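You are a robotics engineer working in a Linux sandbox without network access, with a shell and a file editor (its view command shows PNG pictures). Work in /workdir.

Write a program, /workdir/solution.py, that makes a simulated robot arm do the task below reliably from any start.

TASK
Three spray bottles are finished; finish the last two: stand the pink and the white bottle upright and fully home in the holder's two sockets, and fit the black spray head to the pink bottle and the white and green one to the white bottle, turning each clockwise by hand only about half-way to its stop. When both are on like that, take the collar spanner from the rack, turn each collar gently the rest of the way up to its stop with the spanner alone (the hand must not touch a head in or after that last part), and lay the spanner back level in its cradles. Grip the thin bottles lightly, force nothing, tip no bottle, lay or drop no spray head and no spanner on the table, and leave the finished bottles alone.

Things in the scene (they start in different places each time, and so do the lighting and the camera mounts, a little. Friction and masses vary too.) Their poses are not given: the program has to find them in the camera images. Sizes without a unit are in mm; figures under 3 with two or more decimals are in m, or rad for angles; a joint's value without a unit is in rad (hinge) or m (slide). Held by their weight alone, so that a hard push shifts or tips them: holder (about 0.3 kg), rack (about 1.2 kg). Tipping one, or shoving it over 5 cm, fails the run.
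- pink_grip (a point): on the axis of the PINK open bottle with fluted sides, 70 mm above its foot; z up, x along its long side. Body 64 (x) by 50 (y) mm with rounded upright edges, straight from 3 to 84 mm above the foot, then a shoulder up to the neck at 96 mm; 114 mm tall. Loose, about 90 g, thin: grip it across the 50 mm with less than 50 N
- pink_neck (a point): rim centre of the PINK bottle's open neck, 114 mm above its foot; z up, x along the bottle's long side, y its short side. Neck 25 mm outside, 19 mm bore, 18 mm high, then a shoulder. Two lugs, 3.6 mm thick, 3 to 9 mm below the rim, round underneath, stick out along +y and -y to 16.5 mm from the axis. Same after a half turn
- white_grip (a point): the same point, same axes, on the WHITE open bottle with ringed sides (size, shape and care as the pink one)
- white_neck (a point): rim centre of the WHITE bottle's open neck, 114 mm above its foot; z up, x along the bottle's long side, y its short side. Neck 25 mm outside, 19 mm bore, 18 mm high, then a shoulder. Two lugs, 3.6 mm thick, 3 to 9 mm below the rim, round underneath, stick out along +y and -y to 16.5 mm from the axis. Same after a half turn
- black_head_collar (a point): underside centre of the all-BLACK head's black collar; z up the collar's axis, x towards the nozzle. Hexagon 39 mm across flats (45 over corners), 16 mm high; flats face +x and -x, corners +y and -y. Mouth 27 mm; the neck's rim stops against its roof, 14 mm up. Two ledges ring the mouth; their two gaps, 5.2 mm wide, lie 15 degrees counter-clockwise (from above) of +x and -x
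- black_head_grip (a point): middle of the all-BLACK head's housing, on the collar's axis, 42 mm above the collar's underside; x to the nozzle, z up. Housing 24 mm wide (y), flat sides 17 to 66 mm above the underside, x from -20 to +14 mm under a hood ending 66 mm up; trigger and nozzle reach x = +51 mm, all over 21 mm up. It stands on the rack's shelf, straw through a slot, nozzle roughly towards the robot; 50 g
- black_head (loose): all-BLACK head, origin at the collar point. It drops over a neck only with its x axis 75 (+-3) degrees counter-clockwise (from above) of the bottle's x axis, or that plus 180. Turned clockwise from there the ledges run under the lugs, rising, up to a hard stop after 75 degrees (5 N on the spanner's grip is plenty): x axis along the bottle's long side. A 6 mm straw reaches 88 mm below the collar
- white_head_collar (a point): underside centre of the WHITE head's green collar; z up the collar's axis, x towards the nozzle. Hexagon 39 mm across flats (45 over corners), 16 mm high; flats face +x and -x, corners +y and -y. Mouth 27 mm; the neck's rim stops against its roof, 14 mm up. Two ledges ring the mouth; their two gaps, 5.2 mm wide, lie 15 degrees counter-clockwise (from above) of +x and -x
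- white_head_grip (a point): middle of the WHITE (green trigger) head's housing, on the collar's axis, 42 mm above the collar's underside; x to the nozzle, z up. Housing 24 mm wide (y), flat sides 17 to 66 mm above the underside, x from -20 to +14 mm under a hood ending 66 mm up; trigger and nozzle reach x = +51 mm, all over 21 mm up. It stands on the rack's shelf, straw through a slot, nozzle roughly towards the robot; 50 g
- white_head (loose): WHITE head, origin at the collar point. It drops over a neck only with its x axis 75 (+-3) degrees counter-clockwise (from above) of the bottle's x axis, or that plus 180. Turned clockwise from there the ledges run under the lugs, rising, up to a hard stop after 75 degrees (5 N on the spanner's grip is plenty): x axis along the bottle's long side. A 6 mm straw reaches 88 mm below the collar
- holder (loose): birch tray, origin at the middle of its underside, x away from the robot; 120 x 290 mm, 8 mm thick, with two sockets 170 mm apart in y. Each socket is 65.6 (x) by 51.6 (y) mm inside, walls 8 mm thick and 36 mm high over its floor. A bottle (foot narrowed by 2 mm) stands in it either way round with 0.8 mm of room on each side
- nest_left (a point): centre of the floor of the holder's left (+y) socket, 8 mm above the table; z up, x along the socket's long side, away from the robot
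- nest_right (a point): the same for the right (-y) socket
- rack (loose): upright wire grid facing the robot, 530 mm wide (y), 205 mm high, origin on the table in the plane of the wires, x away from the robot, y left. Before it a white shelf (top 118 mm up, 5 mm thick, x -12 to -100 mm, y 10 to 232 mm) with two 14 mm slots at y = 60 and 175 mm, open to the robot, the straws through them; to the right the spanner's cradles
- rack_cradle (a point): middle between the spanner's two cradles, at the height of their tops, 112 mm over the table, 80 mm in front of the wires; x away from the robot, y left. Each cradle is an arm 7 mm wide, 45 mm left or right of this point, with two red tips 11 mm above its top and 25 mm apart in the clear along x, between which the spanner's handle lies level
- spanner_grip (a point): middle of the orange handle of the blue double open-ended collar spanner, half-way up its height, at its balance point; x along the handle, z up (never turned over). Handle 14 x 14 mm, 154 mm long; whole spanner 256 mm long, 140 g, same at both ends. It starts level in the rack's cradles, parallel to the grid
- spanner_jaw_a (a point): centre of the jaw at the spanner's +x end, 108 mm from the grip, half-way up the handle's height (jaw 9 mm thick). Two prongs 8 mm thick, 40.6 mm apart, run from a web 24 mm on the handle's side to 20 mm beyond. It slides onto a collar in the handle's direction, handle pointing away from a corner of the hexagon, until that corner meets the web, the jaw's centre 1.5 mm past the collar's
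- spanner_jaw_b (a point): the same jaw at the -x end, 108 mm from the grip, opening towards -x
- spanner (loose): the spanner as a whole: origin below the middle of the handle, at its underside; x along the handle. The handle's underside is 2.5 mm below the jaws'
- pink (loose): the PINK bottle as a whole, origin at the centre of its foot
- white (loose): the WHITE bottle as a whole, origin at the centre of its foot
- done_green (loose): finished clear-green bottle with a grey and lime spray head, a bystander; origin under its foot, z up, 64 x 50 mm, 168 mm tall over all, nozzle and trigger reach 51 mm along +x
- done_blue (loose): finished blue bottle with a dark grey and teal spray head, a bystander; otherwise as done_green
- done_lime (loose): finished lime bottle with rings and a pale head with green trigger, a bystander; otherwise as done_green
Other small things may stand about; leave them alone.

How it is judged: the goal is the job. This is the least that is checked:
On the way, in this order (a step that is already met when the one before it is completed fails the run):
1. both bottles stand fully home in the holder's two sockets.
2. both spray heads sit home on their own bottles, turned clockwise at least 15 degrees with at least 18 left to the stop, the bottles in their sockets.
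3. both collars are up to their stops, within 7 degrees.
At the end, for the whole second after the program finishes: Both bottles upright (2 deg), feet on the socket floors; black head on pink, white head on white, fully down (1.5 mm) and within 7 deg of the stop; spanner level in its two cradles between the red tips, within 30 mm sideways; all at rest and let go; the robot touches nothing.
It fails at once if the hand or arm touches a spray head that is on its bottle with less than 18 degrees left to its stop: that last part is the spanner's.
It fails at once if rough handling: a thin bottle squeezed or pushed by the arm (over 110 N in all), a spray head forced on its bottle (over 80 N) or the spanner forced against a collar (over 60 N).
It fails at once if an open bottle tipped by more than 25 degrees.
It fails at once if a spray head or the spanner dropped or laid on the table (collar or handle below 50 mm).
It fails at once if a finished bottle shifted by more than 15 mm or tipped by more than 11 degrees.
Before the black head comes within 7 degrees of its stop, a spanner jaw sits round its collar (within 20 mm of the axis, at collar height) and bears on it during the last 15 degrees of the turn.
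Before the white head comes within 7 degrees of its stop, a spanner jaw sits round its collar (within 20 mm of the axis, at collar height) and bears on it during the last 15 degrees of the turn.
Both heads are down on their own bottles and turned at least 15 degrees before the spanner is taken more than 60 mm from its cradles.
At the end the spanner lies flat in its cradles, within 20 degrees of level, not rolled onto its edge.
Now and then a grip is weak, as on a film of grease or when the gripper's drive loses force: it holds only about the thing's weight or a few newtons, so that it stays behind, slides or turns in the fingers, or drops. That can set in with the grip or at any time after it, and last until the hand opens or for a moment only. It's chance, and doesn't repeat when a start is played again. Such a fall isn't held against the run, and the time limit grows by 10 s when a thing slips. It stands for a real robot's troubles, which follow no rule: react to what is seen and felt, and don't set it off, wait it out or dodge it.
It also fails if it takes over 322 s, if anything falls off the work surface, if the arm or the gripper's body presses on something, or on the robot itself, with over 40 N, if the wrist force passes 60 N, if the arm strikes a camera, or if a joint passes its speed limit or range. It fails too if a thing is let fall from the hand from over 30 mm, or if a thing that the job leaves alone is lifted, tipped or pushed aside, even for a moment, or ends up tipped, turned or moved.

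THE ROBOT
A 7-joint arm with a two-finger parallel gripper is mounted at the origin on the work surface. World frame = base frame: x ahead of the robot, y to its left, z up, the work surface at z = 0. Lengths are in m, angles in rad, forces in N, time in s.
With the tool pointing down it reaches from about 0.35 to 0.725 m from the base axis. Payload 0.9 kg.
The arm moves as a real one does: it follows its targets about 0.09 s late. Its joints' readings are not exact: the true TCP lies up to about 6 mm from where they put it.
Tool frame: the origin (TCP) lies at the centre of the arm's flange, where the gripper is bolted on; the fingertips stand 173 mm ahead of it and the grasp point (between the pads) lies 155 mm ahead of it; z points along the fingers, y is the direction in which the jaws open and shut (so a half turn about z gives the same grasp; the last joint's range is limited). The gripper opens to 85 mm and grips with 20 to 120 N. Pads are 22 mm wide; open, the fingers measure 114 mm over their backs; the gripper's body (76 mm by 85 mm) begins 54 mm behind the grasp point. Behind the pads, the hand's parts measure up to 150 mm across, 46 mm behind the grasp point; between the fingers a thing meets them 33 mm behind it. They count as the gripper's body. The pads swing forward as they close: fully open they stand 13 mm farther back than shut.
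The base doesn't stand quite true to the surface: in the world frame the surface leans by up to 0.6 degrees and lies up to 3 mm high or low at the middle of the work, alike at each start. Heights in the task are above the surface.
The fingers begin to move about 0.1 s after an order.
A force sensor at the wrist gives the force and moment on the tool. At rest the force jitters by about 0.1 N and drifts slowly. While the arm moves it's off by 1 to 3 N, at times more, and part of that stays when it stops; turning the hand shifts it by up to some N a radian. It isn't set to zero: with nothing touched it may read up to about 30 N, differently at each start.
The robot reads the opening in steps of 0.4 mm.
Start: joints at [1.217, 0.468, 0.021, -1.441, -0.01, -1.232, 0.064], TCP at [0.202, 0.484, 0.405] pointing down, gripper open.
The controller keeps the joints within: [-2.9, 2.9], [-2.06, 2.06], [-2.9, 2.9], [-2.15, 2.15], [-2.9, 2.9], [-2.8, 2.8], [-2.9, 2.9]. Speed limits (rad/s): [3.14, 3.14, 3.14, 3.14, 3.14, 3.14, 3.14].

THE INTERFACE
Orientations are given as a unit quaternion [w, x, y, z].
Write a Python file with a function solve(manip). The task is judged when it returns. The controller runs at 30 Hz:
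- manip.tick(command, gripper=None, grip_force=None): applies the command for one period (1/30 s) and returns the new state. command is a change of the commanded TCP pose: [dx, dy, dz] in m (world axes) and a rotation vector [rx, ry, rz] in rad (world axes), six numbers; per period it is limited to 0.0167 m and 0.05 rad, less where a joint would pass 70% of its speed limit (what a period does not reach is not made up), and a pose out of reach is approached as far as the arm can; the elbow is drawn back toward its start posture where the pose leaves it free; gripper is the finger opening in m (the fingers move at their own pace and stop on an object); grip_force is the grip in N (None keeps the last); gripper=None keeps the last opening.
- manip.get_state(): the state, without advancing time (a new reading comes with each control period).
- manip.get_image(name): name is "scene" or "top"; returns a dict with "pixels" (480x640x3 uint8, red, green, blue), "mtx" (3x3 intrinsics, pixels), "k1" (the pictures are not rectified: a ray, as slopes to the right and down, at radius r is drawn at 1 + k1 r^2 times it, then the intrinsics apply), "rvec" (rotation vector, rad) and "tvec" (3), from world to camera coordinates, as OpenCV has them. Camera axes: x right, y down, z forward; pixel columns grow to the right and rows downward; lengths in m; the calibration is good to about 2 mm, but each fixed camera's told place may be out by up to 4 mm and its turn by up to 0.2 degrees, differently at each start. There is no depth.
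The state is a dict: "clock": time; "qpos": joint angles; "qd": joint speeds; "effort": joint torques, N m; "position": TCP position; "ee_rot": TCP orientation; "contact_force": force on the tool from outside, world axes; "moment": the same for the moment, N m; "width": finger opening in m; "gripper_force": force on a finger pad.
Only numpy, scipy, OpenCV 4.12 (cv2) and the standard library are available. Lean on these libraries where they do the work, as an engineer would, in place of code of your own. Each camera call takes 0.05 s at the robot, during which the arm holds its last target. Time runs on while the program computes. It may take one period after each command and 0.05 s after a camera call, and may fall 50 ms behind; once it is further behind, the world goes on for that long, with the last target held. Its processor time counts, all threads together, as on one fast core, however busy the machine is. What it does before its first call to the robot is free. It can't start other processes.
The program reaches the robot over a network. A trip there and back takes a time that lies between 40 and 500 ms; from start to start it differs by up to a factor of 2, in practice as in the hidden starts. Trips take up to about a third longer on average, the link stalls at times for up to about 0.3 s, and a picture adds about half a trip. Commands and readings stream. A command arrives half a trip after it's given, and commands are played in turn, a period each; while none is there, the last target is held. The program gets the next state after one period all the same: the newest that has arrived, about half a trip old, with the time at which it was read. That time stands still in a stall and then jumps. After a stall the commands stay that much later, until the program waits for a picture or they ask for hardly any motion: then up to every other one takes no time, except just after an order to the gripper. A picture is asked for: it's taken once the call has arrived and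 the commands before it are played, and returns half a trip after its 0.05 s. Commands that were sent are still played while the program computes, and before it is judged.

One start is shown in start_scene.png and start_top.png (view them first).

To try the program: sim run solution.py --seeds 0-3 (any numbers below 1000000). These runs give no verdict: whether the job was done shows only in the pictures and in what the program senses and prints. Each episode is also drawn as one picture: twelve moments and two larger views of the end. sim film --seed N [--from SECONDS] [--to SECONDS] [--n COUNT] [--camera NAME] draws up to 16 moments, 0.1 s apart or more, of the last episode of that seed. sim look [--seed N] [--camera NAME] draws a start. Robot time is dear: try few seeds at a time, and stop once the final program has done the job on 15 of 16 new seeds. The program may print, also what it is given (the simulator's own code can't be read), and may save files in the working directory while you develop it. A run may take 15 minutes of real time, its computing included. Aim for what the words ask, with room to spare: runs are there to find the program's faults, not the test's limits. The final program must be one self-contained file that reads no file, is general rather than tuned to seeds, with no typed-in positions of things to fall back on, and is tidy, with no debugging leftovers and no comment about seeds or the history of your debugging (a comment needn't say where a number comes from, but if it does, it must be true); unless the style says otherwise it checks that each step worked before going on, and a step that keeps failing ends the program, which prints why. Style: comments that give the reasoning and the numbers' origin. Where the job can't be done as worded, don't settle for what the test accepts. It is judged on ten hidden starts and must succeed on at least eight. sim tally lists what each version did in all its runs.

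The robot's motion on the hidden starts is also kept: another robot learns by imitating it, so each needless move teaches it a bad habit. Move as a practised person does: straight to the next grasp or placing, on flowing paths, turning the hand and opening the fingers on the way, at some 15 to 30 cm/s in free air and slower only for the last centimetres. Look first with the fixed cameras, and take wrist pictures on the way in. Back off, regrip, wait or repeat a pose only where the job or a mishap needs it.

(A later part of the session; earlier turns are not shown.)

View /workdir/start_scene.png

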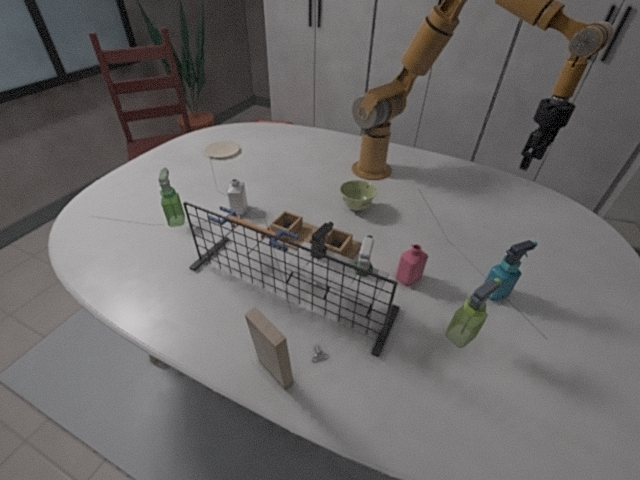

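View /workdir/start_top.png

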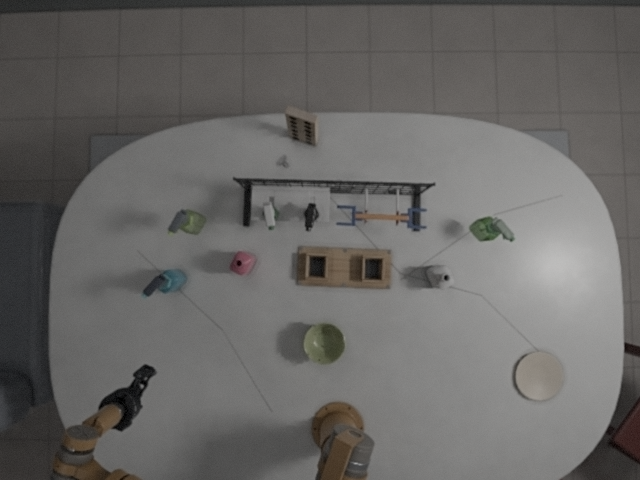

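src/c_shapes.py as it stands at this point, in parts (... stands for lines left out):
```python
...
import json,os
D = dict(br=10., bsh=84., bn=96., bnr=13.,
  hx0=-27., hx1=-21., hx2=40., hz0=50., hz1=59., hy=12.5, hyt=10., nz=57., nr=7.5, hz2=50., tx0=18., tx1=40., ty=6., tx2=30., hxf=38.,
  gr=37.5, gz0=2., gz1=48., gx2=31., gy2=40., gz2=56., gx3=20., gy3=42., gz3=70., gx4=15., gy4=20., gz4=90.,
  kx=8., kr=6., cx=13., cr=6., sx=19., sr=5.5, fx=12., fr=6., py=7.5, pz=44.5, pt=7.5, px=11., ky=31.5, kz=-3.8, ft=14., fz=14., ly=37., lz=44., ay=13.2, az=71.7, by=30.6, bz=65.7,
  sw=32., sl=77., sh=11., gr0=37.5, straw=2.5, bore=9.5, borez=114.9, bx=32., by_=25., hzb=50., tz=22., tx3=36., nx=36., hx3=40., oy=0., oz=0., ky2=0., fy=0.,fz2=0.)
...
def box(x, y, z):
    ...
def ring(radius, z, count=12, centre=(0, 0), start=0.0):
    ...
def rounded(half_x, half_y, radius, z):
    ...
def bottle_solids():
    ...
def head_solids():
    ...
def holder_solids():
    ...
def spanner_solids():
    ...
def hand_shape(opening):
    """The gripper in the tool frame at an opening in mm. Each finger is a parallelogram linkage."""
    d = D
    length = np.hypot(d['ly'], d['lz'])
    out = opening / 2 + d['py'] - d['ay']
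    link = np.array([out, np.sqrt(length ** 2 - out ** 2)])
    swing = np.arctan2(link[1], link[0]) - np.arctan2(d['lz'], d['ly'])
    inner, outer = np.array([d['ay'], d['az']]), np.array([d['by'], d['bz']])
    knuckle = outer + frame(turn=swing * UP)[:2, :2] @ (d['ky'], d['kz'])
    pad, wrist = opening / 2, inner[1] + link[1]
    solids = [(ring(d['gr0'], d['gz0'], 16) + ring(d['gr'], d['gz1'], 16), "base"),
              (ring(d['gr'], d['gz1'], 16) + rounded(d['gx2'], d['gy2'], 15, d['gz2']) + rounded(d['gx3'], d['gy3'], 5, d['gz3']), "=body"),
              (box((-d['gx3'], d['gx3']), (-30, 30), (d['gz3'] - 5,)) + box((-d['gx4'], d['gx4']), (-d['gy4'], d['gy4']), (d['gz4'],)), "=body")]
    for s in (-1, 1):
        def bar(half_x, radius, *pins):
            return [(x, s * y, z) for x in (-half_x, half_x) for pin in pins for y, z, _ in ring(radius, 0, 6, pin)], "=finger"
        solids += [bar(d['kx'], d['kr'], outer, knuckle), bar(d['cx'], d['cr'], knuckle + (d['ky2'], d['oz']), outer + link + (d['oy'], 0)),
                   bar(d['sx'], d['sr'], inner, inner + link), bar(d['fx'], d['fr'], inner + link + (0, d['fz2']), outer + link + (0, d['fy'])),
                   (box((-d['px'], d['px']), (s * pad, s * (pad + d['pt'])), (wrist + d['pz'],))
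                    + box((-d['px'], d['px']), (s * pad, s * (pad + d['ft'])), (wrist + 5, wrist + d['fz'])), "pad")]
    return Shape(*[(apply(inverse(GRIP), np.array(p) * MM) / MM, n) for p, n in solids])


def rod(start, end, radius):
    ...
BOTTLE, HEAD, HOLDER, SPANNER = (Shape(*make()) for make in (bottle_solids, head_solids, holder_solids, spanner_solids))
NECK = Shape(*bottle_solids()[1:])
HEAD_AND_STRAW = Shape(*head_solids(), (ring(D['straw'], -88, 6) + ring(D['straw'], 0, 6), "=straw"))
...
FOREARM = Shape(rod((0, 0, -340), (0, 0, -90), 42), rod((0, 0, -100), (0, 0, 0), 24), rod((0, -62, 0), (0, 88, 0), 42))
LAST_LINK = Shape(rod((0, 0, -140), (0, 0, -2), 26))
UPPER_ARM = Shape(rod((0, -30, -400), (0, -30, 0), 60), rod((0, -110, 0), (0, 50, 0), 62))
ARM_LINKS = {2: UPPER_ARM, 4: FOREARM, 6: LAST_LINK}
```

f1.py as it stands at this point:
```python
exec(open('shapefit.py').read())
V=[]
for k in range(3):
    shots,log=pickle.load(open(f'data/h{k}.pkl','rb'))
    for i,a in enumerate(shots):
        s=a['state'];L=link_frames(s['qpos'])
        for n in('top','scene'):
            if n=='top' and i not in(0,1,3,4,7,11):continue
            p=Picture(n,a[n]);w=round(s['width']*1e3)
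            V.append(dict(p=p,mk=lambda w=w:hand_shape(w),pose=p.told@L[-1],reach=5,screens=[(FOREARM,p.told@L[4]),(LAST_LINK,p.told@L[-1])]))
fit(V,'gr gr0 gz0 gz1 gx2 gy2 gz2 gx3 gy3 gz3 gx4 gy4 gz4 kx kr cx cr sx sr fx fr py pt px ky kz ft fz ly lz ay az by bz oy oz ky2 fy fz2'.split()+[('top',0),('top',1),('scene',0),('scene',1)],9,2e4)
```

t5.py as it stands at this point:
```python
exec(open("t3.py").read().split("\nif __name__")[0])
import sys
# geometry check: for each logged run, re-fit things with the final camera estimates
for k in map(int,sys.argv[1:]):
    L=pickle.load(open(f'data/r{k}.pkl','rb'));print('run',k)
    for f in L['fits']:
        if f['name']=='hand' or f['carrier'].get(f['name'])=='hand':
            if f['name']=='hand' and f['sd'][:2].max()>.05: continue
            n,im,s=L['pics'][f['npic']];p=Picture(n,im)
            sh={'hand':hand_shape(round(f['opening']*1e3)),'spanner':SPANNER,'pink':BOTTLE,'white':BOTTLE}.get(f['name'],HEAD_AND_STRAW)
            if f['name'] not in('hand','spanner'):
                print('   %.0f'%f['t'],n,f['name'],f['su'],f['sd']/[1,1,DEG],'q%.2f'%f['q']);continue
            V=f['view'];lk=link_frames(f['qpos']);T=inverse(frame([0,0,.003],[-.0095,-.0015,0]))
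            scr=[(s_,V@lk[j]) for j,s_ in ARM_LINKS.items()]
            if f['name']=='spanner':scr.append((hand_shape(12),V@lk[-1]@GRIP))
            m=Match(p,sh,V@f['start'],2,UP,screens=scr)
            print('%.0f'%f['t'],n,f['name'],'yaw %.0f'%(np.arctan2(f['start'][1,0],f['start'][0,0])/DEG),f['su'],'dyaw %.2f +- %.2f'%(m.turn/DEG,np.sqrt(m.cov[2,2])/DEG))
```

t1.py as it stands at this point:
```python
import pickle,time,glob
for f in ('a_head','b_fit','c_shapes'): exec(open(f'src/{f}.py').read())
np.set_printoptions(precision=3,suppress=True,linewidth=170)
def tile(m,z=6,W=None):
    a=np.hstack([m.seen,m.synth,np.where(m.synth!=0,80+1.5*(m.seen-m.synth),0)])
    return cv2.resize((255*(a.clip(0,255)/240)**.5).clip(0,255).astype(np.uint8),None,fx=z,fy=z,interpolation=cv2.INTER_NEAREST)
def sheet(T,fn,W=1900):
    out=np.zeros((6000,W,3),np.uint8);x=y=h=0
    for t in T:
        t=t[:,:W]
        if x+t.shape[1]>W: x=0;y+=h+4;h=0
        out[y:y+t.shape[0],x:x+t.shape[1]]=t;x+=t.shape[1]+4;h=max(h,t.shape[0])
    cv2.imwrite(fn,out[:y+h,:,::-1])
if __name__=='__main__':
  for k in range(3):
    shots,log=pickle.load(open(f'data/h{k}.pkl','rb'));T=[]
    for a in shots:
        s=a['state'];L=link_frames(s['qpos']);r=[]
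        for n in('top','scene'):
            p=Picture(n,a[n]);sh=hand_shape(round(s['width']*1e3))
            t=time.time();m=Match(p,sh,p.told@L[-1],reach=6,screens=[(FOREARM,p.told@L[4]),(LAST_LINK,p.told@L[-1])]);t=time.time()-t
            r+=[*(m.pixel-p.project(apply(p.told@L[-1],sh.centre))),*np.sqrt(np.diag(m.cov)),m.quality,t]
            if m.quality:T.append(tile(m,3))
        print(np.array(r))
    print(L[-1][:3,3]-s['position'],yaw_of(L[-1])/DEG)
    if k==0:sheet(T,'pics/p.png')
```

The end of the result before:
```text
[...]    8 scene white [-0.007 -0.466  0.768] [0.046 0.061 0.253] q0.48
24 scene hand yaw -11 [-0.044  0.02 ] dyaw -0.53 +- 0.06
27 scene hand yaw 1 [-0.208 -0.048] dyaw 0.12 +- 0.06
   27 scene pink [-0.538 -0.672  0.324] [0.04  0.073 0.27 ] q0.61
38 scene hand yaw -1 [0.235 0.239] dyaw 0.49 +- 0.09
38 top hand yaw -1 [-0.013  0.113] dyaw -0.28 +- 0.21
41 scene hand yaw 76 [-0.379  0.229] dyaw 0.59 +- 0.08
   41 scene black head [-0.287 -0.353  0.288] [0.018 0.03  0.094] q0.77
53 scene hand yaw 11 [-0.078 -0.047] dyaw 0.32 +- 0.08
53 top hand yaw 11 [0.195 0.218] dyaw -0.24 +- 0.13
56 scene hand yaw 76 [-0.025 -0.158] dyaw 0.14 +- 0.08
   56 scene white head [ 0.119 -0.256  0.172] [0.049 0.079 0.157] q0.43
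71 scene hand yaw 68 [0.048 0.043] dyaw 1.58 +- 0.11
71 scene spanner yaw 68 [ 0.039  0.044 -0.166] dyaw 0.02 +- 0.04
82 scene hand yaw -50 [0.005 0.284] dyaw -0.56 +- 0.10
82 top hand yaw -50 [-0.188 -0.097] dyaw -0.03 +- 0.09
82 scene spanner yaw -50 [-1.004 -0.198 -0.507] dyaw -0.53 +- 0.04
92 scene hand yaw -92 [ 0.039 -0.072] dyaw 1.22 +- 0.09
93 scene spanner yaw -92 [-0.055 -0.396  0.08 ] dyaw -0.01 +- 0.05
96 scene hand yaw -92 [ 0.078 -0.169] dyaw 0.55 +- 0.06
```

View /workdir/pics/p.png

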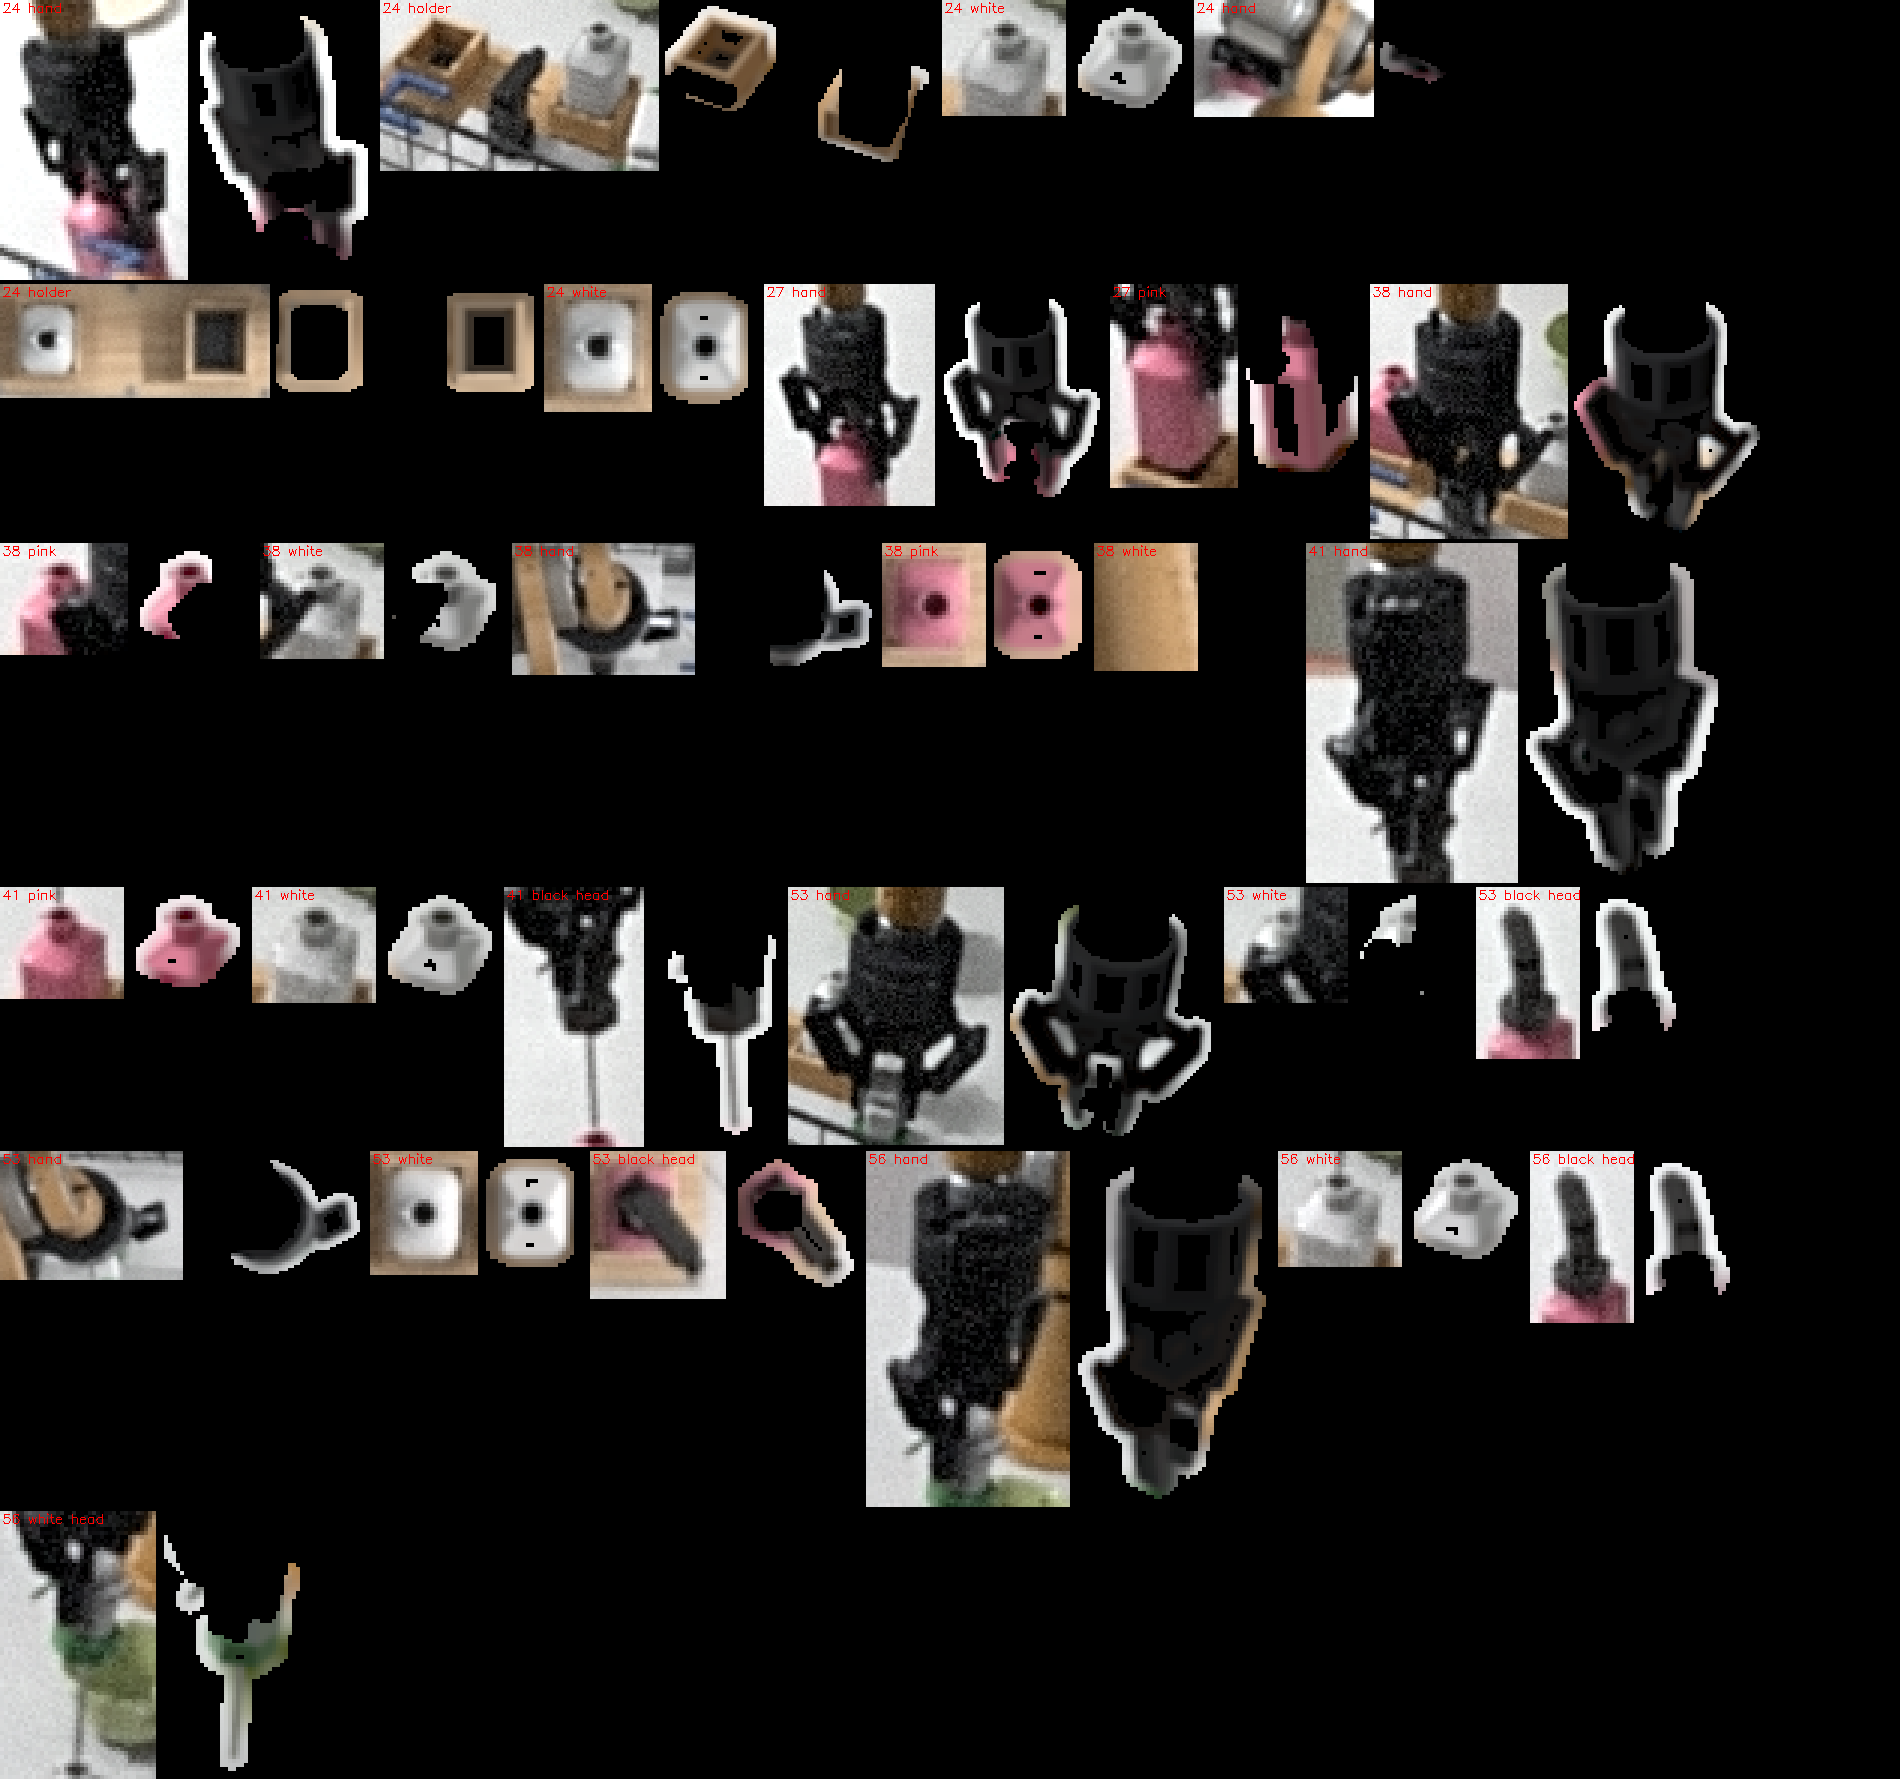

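```bash
cd /workdir; python3 - <<'E'
s=open('src/c_shapes.py').read()
a=s.index("    solids = [(ring(d['gr0']");b=s.index("    return Shape(*[(apply(inverse(GRIP)")
s=s[:a]+'''    solids = [(ring(d['gr0'], d['gz0'], 16) + ring(d['gr'], d['gz1'], 16), "base"),
              (ring(d['gr'], d['gz1'], 16) + rounded(d['gx2'], d['gy2'], 15, d['gz2']), "=body"),
              (box((-d['gx5'], d['gx5']), (-d['gy5'], d['gy5']), (48,)) + box((-d['gx3'], d['gx3']), (-d['gy3'], d['gy3']), (d['gz3'],)), "=body"),
              (box((-d['gx6'], d['gx6']), (-d['gy6'], d['gy6']), (60,)) + box((-d['gx4'], d['gx4']), (-d['gy4'], d['gy4']), (d['gz4'],)), "=body")]
    for s in (-1, 1):
        def bar(*pins):
            return [(x, s * y, z) for pin, half_x, radius in pins for x in (-half_x, half_x) for y, z, _ in ring(radius, 0, 6, pin)], "=finger"
        solids += [bar((outer, d['kx'], d['kr']), (knuckle, d['kx2'], d['kr2'])),
                   bar((knuckle + (d['ky2'], d['oz']), d['cx'], d['cr']), (outer + link + (d['oy'], d['oz2']), d['cx2'], d['cr2'])),
                   bar((inner, d['sx'], d['sr']), (inner + link, d['sx2'], d['sr2'])),
                   bar((inner + link + (0, d['fz2']), d['fx'], d['fr']), (outer + link + (0, d['fy']), d['fx'], d['fr'])),
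                   (box((-d['px'], d['px']), (s * pad, s * (pad + d['pt'])), (wrist + 10, wrist + d['pz'])), "pad"),
                   (box((-d['px2'], d['px2']), (s * (pad + 5), s * (pad + d['ft'])), (wrist, wrist + d['fz'])) + box((-d['px2'], d['px2']), (s * (pad + 5),), (wrist + d['fz3'],)), "=finger")]
'''+s[b:]
s=s.replace("gr0=37.5,","gr0=37.5, gx5=18., gy5=35., gx6=15., gy6=30., kx2=5., kr2=5., oz2=0., cx2=12., cr2=5.4, sx2=12.5, sr2=5.9, px2=8., fz3=40.,")
open('src/c_shapes.py','w').write(s)
import json
j=json.load(open('dims.json'));j['D'].update(px=10.3,sx=16.,sx2=16.,sr=5.,sr2=5.);json.dump(j,open('dims.json','w'))
E
cp dims.json dims_old.json
cat > f3.py <<'E'
exec(open('shapefit.py').read())
V=[];VH=[];VB=[]
SH={'holder':HOLDER,'spanner':SPANNER,'pink':BOTTLE,'white':BOTTLE,'black head':HEAD,'white head':HEAD}
def screens(f,skip):
    Vw=f['view'];lk=link_frames(f['qpos']);T=inverse(frame([.5,0,.003],[-.0095,-.0015,0])@frame([-.5,0,0]));lk=link_frames(f['qpos']+np.array([3.1,-7.7,-.3,-2.7,7.7,4.5,0])*1e-3)
    s=[(s_,Vw@T@lk[j]) for j,s_ in ARM_LINKS.items()]+[(SH[n],Vw@P) for n,P in f['poses'].items() if n!=skip]
    if skip!='hand':s.append((hand_shape(round(f['opening']*1e3)),Vw@T@lk[-1]@GRIP))
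    return s
for k in (3,4,5,6):
    L=pickle.load(open(f'data/r{k}.pkl','rb'))
    for f in L['fits']:
        n,im,s=L['pics'][f['npic']];p=Picture(n,im)
        if f['name']=='hand' and f['ok'] and f['sd'].max()<.05:
            V.append(dict(p=p,mk=lambda w=round(f['opening']*1e3):hand_shape(w),pose=f['view']@f['start'],reach=2,screens=screens(f,'hand')))
for k in range(2):
    shots,log=pickle.load(open(f'data/h{k}.pkl','rb'))
    for i,a in enumerate(shots):
        s=a['state'];L=link_frames(s['qpos'])
        for n in('top','scene'):
            if n=='top' and i not in(1,3,4,11) or i==0:continue
            p=Picture(n,a[n]);w=round(s['width']*1e3)
            V.append(dict(p=p,mk=lambda w=w:hand_shape(w),pose=p.told@L[-1]@GRIP,reach=4,screens=[(FOREARM,p.told@L[4]),(LAST_LINK,p.told@L[-1])]))
print(len(V))
fit(V,'gr gr0 gz0 gz1 gx2 gy2 gz2 gx3 gy3 gz3 gx4 gy4 gz4 gx5 gy5 gx6 gy6 kx kr kx2 kr2 cx cr cx2 cr2 sx sr sx2 sr2 fx fr py pt px px2 ky kz ft fz fz3 ly lz ay az by bz oy oz oz2 ky2 fy fz2'.split(),8,2e4)
E
export OMP_NUM_THREADS=1 OPENBLAS_NUM_THREADS=1; time python3 f3.py
```

```text
76
0 0.24918797296888348 0.6453753399504997
1 0.2327901133295363 0.6661052870613918
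2 0.22245898365225253 0.6798319764435945
3 0.21681257460471276 0.6869163248878305
4 0.2127866479689689 0.6911117349391364
5 0.210680081579269 0.6943332162233143
6 0.20856116934779295 0.6967949742763849
7 0.207362048992047 0.6983662280903115
{'gr': 37.01, 'gr0': 37.09, 'gz0': -0.75, 'gz1': 42.45, 'gx2': 19.26, 'gy2': 30.93, 'gz2': 53.8, 'gx3': 10.97, 'gy3': 37.71, 'gz3': 74.57, 'gx4': 13.27, 'gy4': 20.53, 'gz4': 96.14, 'gx5': 11.56, 'gy5': 34.17, 'gx6': 14.92, 'gy6': 32.95, 'kx': 4.11, 'kr': 5.21, 'kx2': 5.26, 'kr2': 4.96, 'cx': 12.23, 'cr': 5.51, 'cx2': 12.04, 'cr2': 5.48, 'sx': 19.5, 'sr': 6.01, 'sx2': 12.05, 'sr2': 5.32, 'fx': 6.69, 'fr': 5.57, 'py': 7.6, 'pt': 6.77, 'px': 9.75, 'px2': 7.11, 'ky': 31.48, 'kz': -3.98, 'ft': 13.11, 'fz': 25.21, 'fz3': 46.15, 'ly': 36.28, 'lz': 42.38, 'ay': 13.68, 'az': 71.55, 'by': 28.86, 'bz': 66.5, 'oy': 3.17, 'oz': -2.08, 'oz2': -0.24, 'ky2': 1.85, 'fy': -0.6, 'fz2': 3.51}

real	3m35.151s
user	13m12.242s
sys	0m3.401s
```

```bash
cd /workdir; cat > meas.py <<'E'
exec(open('f3.py').read().split("for k in (3,4")[0])
import sys
def meas(k):
    L=pickle.load(open(f'data/r{k}.pkl','rb'));M=[];seen=set();grip={}
    touches=[];prev=0
    for c,g,s in L['states']:
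        if prev<=0.01 and s['gripper_force']>3 and s['width']<.06:touches.append((s['clock'],s['qpos']))
        if s['gripper_force']>3 or s['gripper_force']<=.01:prev=s['gripper_force']
    weak=lambda a,b:any(s['gripper_force']<20 for c,g,s in L['states'] if a+.2<s['clock']<b)
    for f in L['fits'][::-1]:
        nm=f['name'];key=(f['npic'],nm)
        if key in seen:continue
        seen.add(key);n,im,s=L['pics'][f['npic']];p=Picture(n,im);car=f['carrier'].get(nm)
        P=f['view']@f['start'];d=dict(run=k,cam=n,name=nm,t=f['t'],start=f['start'],q=f['qpos'],told=p.told,mtx=p.mtx,k1=p.k1,held=[a for a,b in f['carrier'].items() if b=='hand'])
        if nm=='hand':
            if f['sd'].max()>.05:continue
            sh=hand_shape(round(f['opening']*1e3));ax=None
            if n=='scene':
                v=inverse(P)[:3,3]*[1,1,0];ax=v/np.linalg.norm(v)
            m=Match(p,sh,P,2,ax,screens=screens(f,nm));d['kind']='hand'
        elif f['npic']<2:
            sh=SH[nm];m=Match(p,sh,P,2 if n=='top' else 5,UP,screens=screens(f,nm));d['kind']='static'
        elif car=='hand' and n=='scene':
            tt,q=[x for x in touches if x[0]<f['t']][-1]
            if weak(tt,f['t']):continue
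            sh=HEAD_AND_STRAW if 'head' in nm else SH[nm];m=Match(p,sh,P,2,None,screens=screens(f,nm));d.update(kind='held',qg=q)
        else:continue
        if not m.good:continue
        d.update(pixel=m.pixel,turn=m.turn,axis=m.axis,cov=m.cov,centre=sh.centre);M.append(d)
    return M
if __name__=='__main__':
    with Pool(4) as P:R=P.map(meas,list(map(int,sys.argv[1:])))
    pickle.dump(sum(R,[]),open('data/meas.pkl','wb'))
E
cat > ba2.py <<'E'
exec(open("t1.py").read().split("\nif __name__")[0])
import sys
from scipy.sparse import lil_matrix
from scipy.optimize._numdiff import approx_derivative
M=pickle.load(open('data/meas.pkl','rb'));B={};S={};OPT=sys.argv[1]
def blk(n,x,s):B[n]=np.array(x,float);S[n]=np.ones(len(x))*s
blk('table',[.003,-.0095,-.0015],[.001,.001,.002]);blk('q',[0]*7,.006);blk('hz',[0],.001)
blk('tool',[0]*4,[.0005,.0005,.003,.003] if 't' in OPT else 1e-7);blk('sag',[0]*2,.003 if 's' in OPT else 1e-7)
for n in('top','scene'):blk('K'+n,[.003,0,0,0],[.002,2e-3,2e-3,.005] if 'k' in OPT else [.002,1e-7,1e-7,1e-7])
for t in('bottle','head','spanner'):blk('held'+t,[0],.0015)
for m in M:
    blk((m['cam'],m['run']),[0]*6,[.002]*3+[.09*DEG]*3)
    if m['kind']=='static' and m['cam']=='top':blk((m['name'],m['run']),coordinates(m['start'])[[0,1,5]],[1,1,1])
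    if m['kind']=='held':blk(('in',m['name'],m['run']),[0,0],[.0002,.0003])
Z={'holder':0,'pink':0,'white':0,'spanner':.112,'black head':.118,'white head':.118}
idx={};n=0
for k in B:idx[k]=slice(n,n+len(B[k]));n+=len(B[k])
x0=np.concatenate(list(B.values()));sg=np.concatenate(list(S.values()))
typ=lambda n:'head' if 'head' in n else 'spanner' if n=='spanner' else 'bottle'
def hand(x,q):
    lk=link_frames(q);sag=np.zeros(7);r=np.hypot(*lk[-1][:2,3]);sag[1]=x[idx['sag']][0]*(r-.5)/.2;sag[3]=x[idx['sag']][1]*(r-np.hypot(*lk[1][:2,3])-.3)/.2
    t=x[idx['tool']];return link_frames(q+x[idx['q']]+sag)[-1]@frame([t[0],t[1],0],[t[2],t[3],0])@GRIP
def one(x,m):
    t=x[idx['table']];T=frame([.5,0,t[0]],[t[1],t[2],0])@frame([-.5,0,0]);c=m['centre']
    if m['kind']=='hand':P=hand(x,m['q'])@frame([0,0,x[idx['hz']][0]])
    else:
        o=x[idx[m['name'],m['run']]];P=T@level([o[0],o[1],Z[m['name']]],o[2])
        if m['kind']=='held':
            r=coordinates(inverse(hand(x,m['qg']))@P);e=x[idx['in',m['name'],m['run']]]
            P=hand(x,m['q'])@pose_from([r[0]+e[0],0,r[2]+e[1]+x[idx['held'+typ(m['name'])]][0],0,r[4],np.pi*round(r[5]/np.pi)])
    e=x[idx[m['cam'],m['run']]];K=x[idx['K'+m['cam']]]
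    X=apply(frame(e[:3],e[3:])@m['told']@P,c);s=X[:2]/X[2];s=s*(1+(m['k1']+K[3])*(s@s))*(1+K[0])+K[1:3]
    r=m['pixel']-(s*m['mtx'][0,0]+m['mtx'][:2,2])
    a=0 if m['axis'] is None else (m['turn']-turn_of(inverse(T@m['start'])@P)@m['axis'])/DEG
    return np.r_[r,a]
for m in M:
    sd=np.sqrt(np.diag(m['cov']));fl=.22 if (m['name'],m['cam'])==('hand','top') else .1
    m['s']=np.r_[np.hypot(fl,3*sd[:2]),np.hypot(.2,3*sd[2]/DEG) if len(sd)>2 else 1]
sc=np.minimum(sg,.01)
def res(z):
    x=x0+z*sc;return np.r_[np.concatenate([one(x,m)/m['s'] for m in M]),(x-x0)/sg]
sp=lil_matrix((3*len(M)+n,n));sp[3*len(M):]=np.eye(n)
for r,m in enumerate(M):
    for b in ['q','hz','tool','sag','table','held'+typ(m['name']),(m['name'],m['run']),('in',m['name'],m['run']),(m['cam'],m['run']),'K'+m['cam']]:
        if b in idx:sp[3*r:3*r+3,idx[b]]=1
z=np.zeros(n)
for it in range(4):
    J=approx_derivative(res,z,sparsity=sp,method='2-point',abs_step=1e-4).toarray();r=res(z);w=np.ones(len(r))
    if it:w[:3*len(M)]=1/np.sqrt(1+r[:3*len(M)]**2/6)
    z-=np.linalg.lstsq(J*w[:,None],r*w,rcond=None)[0]
sd=np.sqrt(np.diag(np.linalg.inv(J.T@J)))*sc
x=x0+z*sc;print('cost',(6*np.log(1+res(z)**2/6)).sum(),len(M))
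np.set_printoptions(precision=2)
for k in B:
    if isinstance(k,str):print(k,x[idx[k]]*1e3,sd[idx[k]]*1e3)
if 'v' in OPT:
  G={}
  for m in M:
    p=m['start'];k=m['name'] if m['kind']=='hand' else typ(m['name']) if m['name']!='holder' else 'holder'
    loc='' if m['kind']=='static' else '%s %s yaw%d %s'%('far' if p[0,3]>.58 else 'mid' if p[0,3]>.3 else 'start','L2' if p[1,3]>.25 else 'L' if p[1,3]>0.02 else 'R' if p[1,3]>-.2 else 'R2',round(np.arctan2(p[1,0],p[0,0])/DEG/65)*65,[typ(h) for h in m['held']])
    G.setdefault((m['kind'],m['cam'],k,loc),[]).append(one(x,m))
  for k in sorted(G):print(*k,np.mean(G[k],0),np.std(G[k],0),len(G[k]))
  for nm in('top','scene'):
    E=np.array([x[idx[k]] for k in idx if k[0]==nm])*1e3;print(nm,E.mean(0),E.std(0))
E
export OMP_NUM_THREADS=1 OPENBLAS_NUM_THREADS=1; python3 meas.py 3 4 5 6; for o in v t s k; do python3 ba2.py $o > /tmp/o$o & done; wait; cat /tmp/ov /tmp/ot /tmp/os /tmp/ok
```

```text
cost 164.59828485531278 107
table [ 2.21 -9.19 -2.4 ] [0.63 0.53 1.31]
q [ 5.22 -4.3   1.13  0.06 -0.95  1.73 -0.06] [0.86 0.89 1.23 0.98 1.25 1.33 5.92]
hz [0.21] [0.68]
tool [-0. -0.  0.  0.] [0. 0. 0. 0.]
sag [-0. -0.] [0. 0.]
Ktop [ 0.61  0.   -0.   -0.  ] [1.08 0.   0.   0.  ]
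Kscene [ 1.37  0.    0.   -0.  ] [1.16 0.   0.   0.  ]
heldbottle [1.24] [0.4]
heldhead [0.37] [0.36]
heldspanner [0.24] [0.4]
hand scene hand far L yaw0 ['head'] [0.02 0.03 0.18] [0.11 0.03 0.19] 4
hand scene hand far R yaw-65 ['spanner'] [-0.03  0.04 -0.22] [0.07 0.06 0.08] 2
hand scene hand far R yaw-65 [] [ 0.01 -0.06 -0.13] [0.06 0.04 0.01] 2
hand scene hand mid L yaw-65 ['spanner'] [0.03 0.04 0.13] [0.08 0.12 0.08] 2
hand scene hand mid L yaw0 ['bottle'] [ 0.02 -0.01  0.03] [0.03 0.02 0.06] 4
hand scene hand mid L yaw65 ['head'] [ 0.03  0.02 -0.18] [0.07 0.07 0.08] 2
hand scene hand mid L2 yaw0 ['bottle'] [-0.04 -0.05 -0.03] [0.06 0.05 0.06] 4
hand scene hand mid R yaw0 ['bottle'] [-0.09 -0.06  0.14] [0.03 0.01 0.05] 2
hand scene hand mid R yaw65 ['head'] [-0.03  0.3  -0.06] [0.08 0.03 0.02] 2
hand scene hand mid R2 yaw0 ['bottle'] [ 0.02 -0.06  0.11] [0.   0.   0.03] 2
hand scene hand mid R2 yaw65 ['spanner'] [ 0.07  0.06 -0.21] [0.04 0.01 0.1 ] 2
hand scene hand start L2 yaw65 [] [-0.01 -0.01 -0.33] [0.03 0.04 0.15] 4
hand top hand far L yaw0 ['head'] [ 0.01 -0.01  0.  ] [0.08 0.05 0.  ] 4
hand top hand mid L yaw-65 ['spanner'] [-0.06  0.08  0.  ] [0.   0.09 0.  ] 2
hand top hand mid L2 yaw0 ['bottle'] [-0.17 -0.03  0.  ] [0.11 0.11 0.  ] 4
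hand top hand start L2 yaw65 [] [-0.05 -0.06  0.  ] [0.05 0.05 0.  ] 4
held scene bottle mid L yaw0 ['bottle'] [ 0.17 -0.05  0.  ] [0.11 0.07 0.  ] 3
held scene bottle mid R yaw0 ['bottle'] [-0.09  0.07  0.  ] [0.05 0.12 0.  ] 2
held scene head mid L yaw-130 ['head'] [ 0.12 -0.09  0.  ] [0.12 0.01 0.  ] 2
held scene head mid R yaw-130 ['head'] [-0.04  0.04  0.  ] [0.04 0.03 0.  ] 2
held scene spanner far R yaw-65 ['spanner'] [ 0.08 -0.08  0.  ] [0. 0. 0.] 1
held scene spanner mid L yaw-65 ['spanner'] [-0.82 -0.05  0.  ] [0. 0. 0.] 1
held scene spanner mid R2 yaw65 ['spanner'] [-0.11  0.07  0.  ] [0.06 0.02 0.  ] 2
static scene bottle  [ 0.02  0.01 -0.32] [0.11 0.06 0.79] 8
static scene head  [-0.02  0.01  0.31] [0.07 0.1  0.39] 8
static scene holder  [0.06 0.04 0.23] [0.07 0.02 0.11] 4
static scene spanner  [ 0.02 -0.07  0.03] [0.16 0.11 0.1 ] 4
static top bottle  [0.01 0.01 0.32] [0.12 0.07 0.67] 8
static top head  [-0.01  0.03 -0.22] [0.06 0.12 0.42] 8
static top holder  [ 0.06 -0.   -0.18] [0.05 0.05 0.08] 4
static top spanner  [ 0.01 -0.03 -0.02] [0.04 0.03 0.06] 4
top [-0.26 -0.93  0.44  0.35  0.51  1.21] [0.38 1.35 1.31 1.15 0.7  1.01]
scene [ 0.43 -0.12  0.48 -0.74 -0.08 -1.39] [0.78 1.29 1.74 0.68 1.42 1.09]
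cost 158.68062749938827 107
table [ 2.35 -9.13 -2.07] [0.65 0.54 1.33]
q [ 5.42 -4.81  1.14 -0.63 -1.37  2.52  0.38] [0.9  0.98 1.27 1.1  1.51 1.39 5.93]
hz [0.17] [0.68]
tool [-0.23 -0.2  -0.99  2.63] [0.13 0.14 1.1  1.17]
sag [-0. -0.] [0. 0.]
Ktop [ 0.67  0.   -0.   -0.  ] [1.1 0.  0.  0. ]
Kscene [ 1.4  0.   0.  -0. ] [1.17 0.   0.   0.  ]
heldbottle [1.2] [0.4]
heldhead [0.39] [0.37]
heldspanner [0.27] [0.4]
cost 163.04244983355665 107
table [ 2.11 -9.24 -2.26] [0.64 0.54 1.32]
q [ 5.17 -3.78  1.28 -0.71 -1.13  2.37 -0.18] [0.88 0.97 1.25 1.25 1.3  1.43 5.93]
hz [0.42] [0.7]
tool [ 0. -0.  0.  0.] [0. 0. 0. 0.]
sag [-0.69 -0.77] [0.45 1.14]
Ktop [ 0.95  0.   -0.    0.  ] [1.12 0.   0.   0.  ]
Kscene [ 1.71  0.    0.   -0.  ] [1.18 0.   0.   0.  ]
heldbottle [1.28] [0.4]
heldhead [0.56] [0.38]
heldspanner [0.29] [0.4]
cost 163.3191778907455 107
table [ 2.24 -9.21 -2.23] [0.65 0.55 1.36]
q [ 5.28 -4.26  1.07 -0.05 -0.88  1.75 -0.06] [0.92 0.93 1.37 1.08 1.29 1.33 5.93]
hz [0.28] [0.69]
tool [-0. -0.  0.  0.] [0. 0. 0. 0.]
sag [-0. -0.] [0. 0.]
Ktop [ 0.69  0.81 -0.67 -1.1 ] [1.1  0.99 1.01 2.34]
Kscene [ 1.54 -0.19  0.52 -0.51] [1.19 0.93 0.92 1.24]
heldbottle [1.22] [0.4]
heldhead [0.37] [0.36]
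heldspanner [0.25] [0.4]
```

```bash
cd /workdir; python3 show.py m 6 70 97; python3 - <<'E'
import pickle,numpy as np
np.set_printoptions(precision=3,suppress=True,linewidth=200)
L=pickle.load(open(f'data/r5.pkl','rb'));last=None
for c,g,s in L['states']:
    if 55<s['clock']<71 and (last is None or abs(s['gripper_force']-last)>1):print(s['clock'],s['width'],round(s['gripper_force'],1),s['position']);last=s['gripper_force']
E
```

View /workdir/pics/p.png

```text
71.2 scene hand       1 q0.62 d0.4 [0.05 0.04] [0.01 0.02]
71.3 scene black head 1 q0.69 d1.3 [-0.19 -0.26 -0.16] [0.03 0.06 0.16]
71.3 scene white head 1 q0.59 d0.8 [ 0.12 -0.03  0.85] [0.05 0.04 0.28]
71.3 top   hand       1 q0.87 d1.3 [ 0.36 -0.29] [0.03 0.15]
71.3 top   black head 1 q0.77 d1.6 [-0.26 -0.04  0.79] [0.03 0.04 0.17]
71.3 top   white head 1 q0.60 d1.2 [0.2  0.08 1.15] [0.04 0.04 0.23]
71.3 scene spanner    0 q0.76 d0.4 [ 0.04  0.04 -0.17] [0.03 0.02 0.04]
82.1 scene hand       1 q0.52 d1.6 [0.01 0.28] [0.02 0.03]
82.1 scene black head 1 q0.62 d0.8 [ 0.8  -0.36 -0.7 ] [0.03 0.05 0.22]
82.1 scene white head 1 q0.56 d1.9 [-0.97  1.29 -1.31] [0.06 0.05 0.28]
82.1 top   hand       1 q0.74 d0.7 [-0.19 -0.1 ] [0.03 0.03]
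82.2 top   black head 1 q0.68 d1.6 [-0.16 -0.23 -1.35] [0.04 0.04 0.19]
82.2 top   white head 1 q0.61 d1.3 [ 0.25 -0.23  0.6 ] [0.04 0.04 0.22]
82.2 scene spanner    0 q0.66 d4.2 [-1.   -0.2  -0.51] [0.04 0.02 0.03]
92.5 scene hand       1 q0.59 d0.5 [ 0.04 -0.07] [0.01 0.02]
92.5 scene black head 1 q0.63 d1.8 [ 1.26 -1.   -0.85] [0.04 0.05 0.22]
92.5 scene white head 1 q0.58 d1.4 [-0.44  0.75 -1.22] [0.05 0.04 0.28]
92.5 top   hand       0 q0.00 d-1.0 [0. 0.] [31.62 31.62]
92.5 top   black head 0 q0.00 d-1.0 [0. 0.] [  31.62   31.62 1812.19]
92.6 top   white head 1 q0.55 d1.9 [-0.5   0.18 -0.37] [0.05 0.04 0.26]
92.6 scene spanner    0 q0.55 d1.7 [-0.05 -0.4   0.08] [0.04 0.03 0.05]
96.5 scene hand       1 q0.68 d1.3 [ 0.08 -0.17] [0.01 0.02]
96.5 scene black head 1 q0.63 d1.6 [-0.07 -0.3  -1.21] [0.04 0.04 0.21]
96.5 scene white head 1 q0.56 d1.3 [-0.13 -0.11 -1.3 ] [0.06 0.05 0.31]
96.5 top   hand       0 q0.70 d-1.0 [0. 0.] [0.66 0.31]
96.5 top   black head 0 q0.00 d-1.0 [0. 0.] [  31.62   31.62 1812.19]
96.5 top   white head 1 q0.55 d1.6 [-0.33  0.08  0.58] [0.04 0.04 0.25]
96.6 scene spanner    1 q0.50 d1.4 [-0.63 -0.05 -0.52] [0.04 0.03 0.05]
55.0333 0.036181 0.0 [ 0.556 -0.01   0.377]
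56.7667 0.012682 78.8 [ 0.643 -0.122  0.275]
62.3083 0.013801 17.3 [ 0.43  -0.194  0.273]
62.325 0.013801 14.0 [ 0.431 -0.194  0.273]
62.3583 0.013801 10.6 [ 0.431 -0.194  0.273]
62.3917 0.012682 57.5 [ 0.431 -0.194  0.273]
62.4417 0.012309 81.4 [ 0.431 -0.194  0.273]
```

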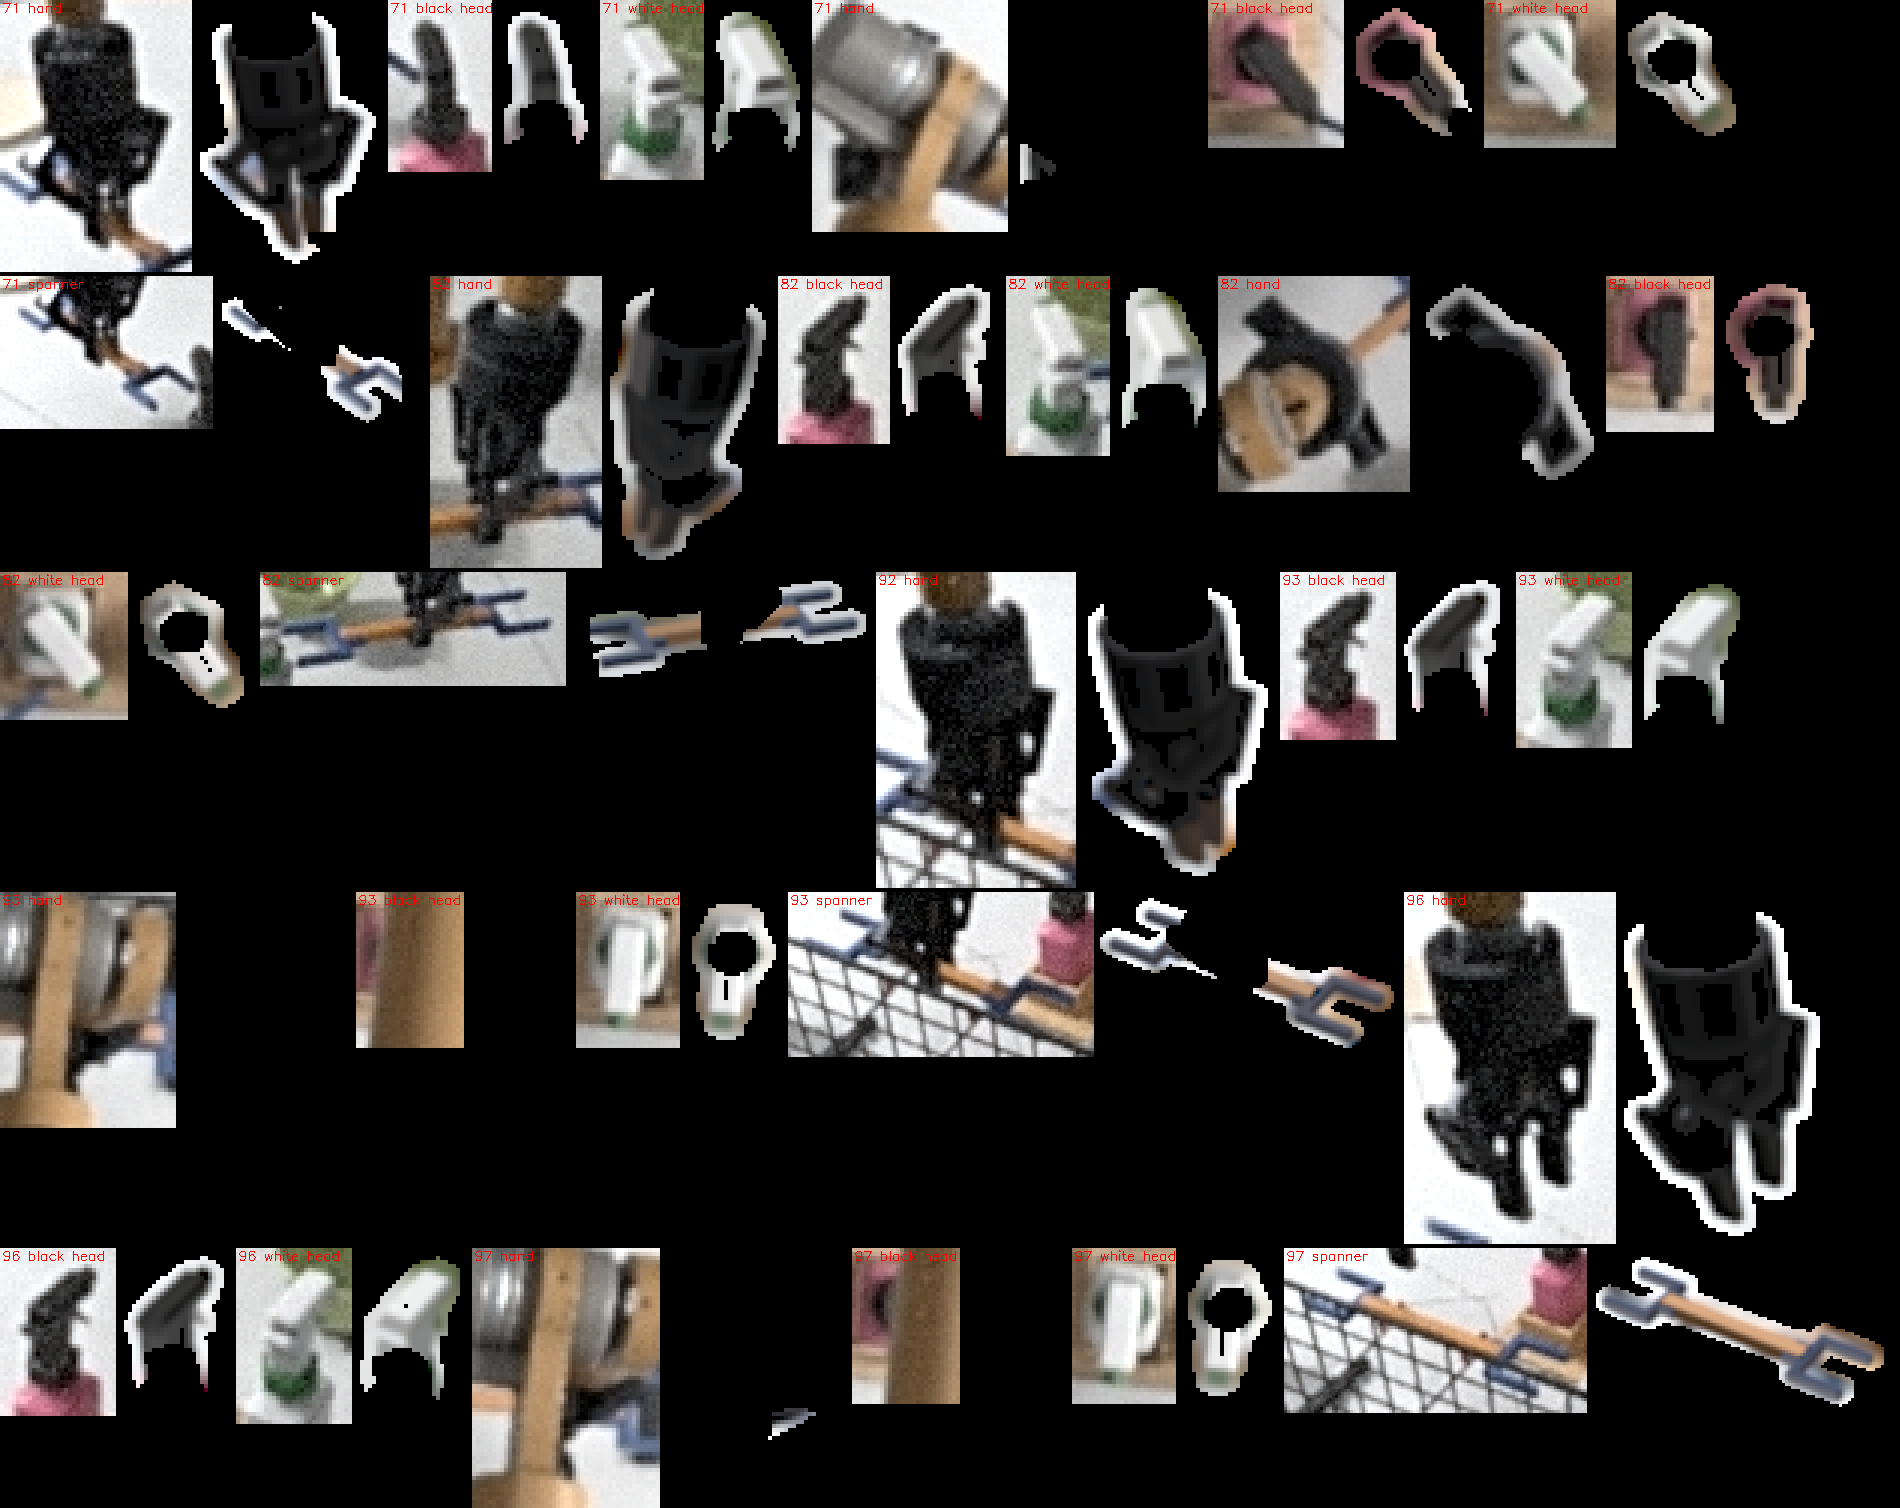

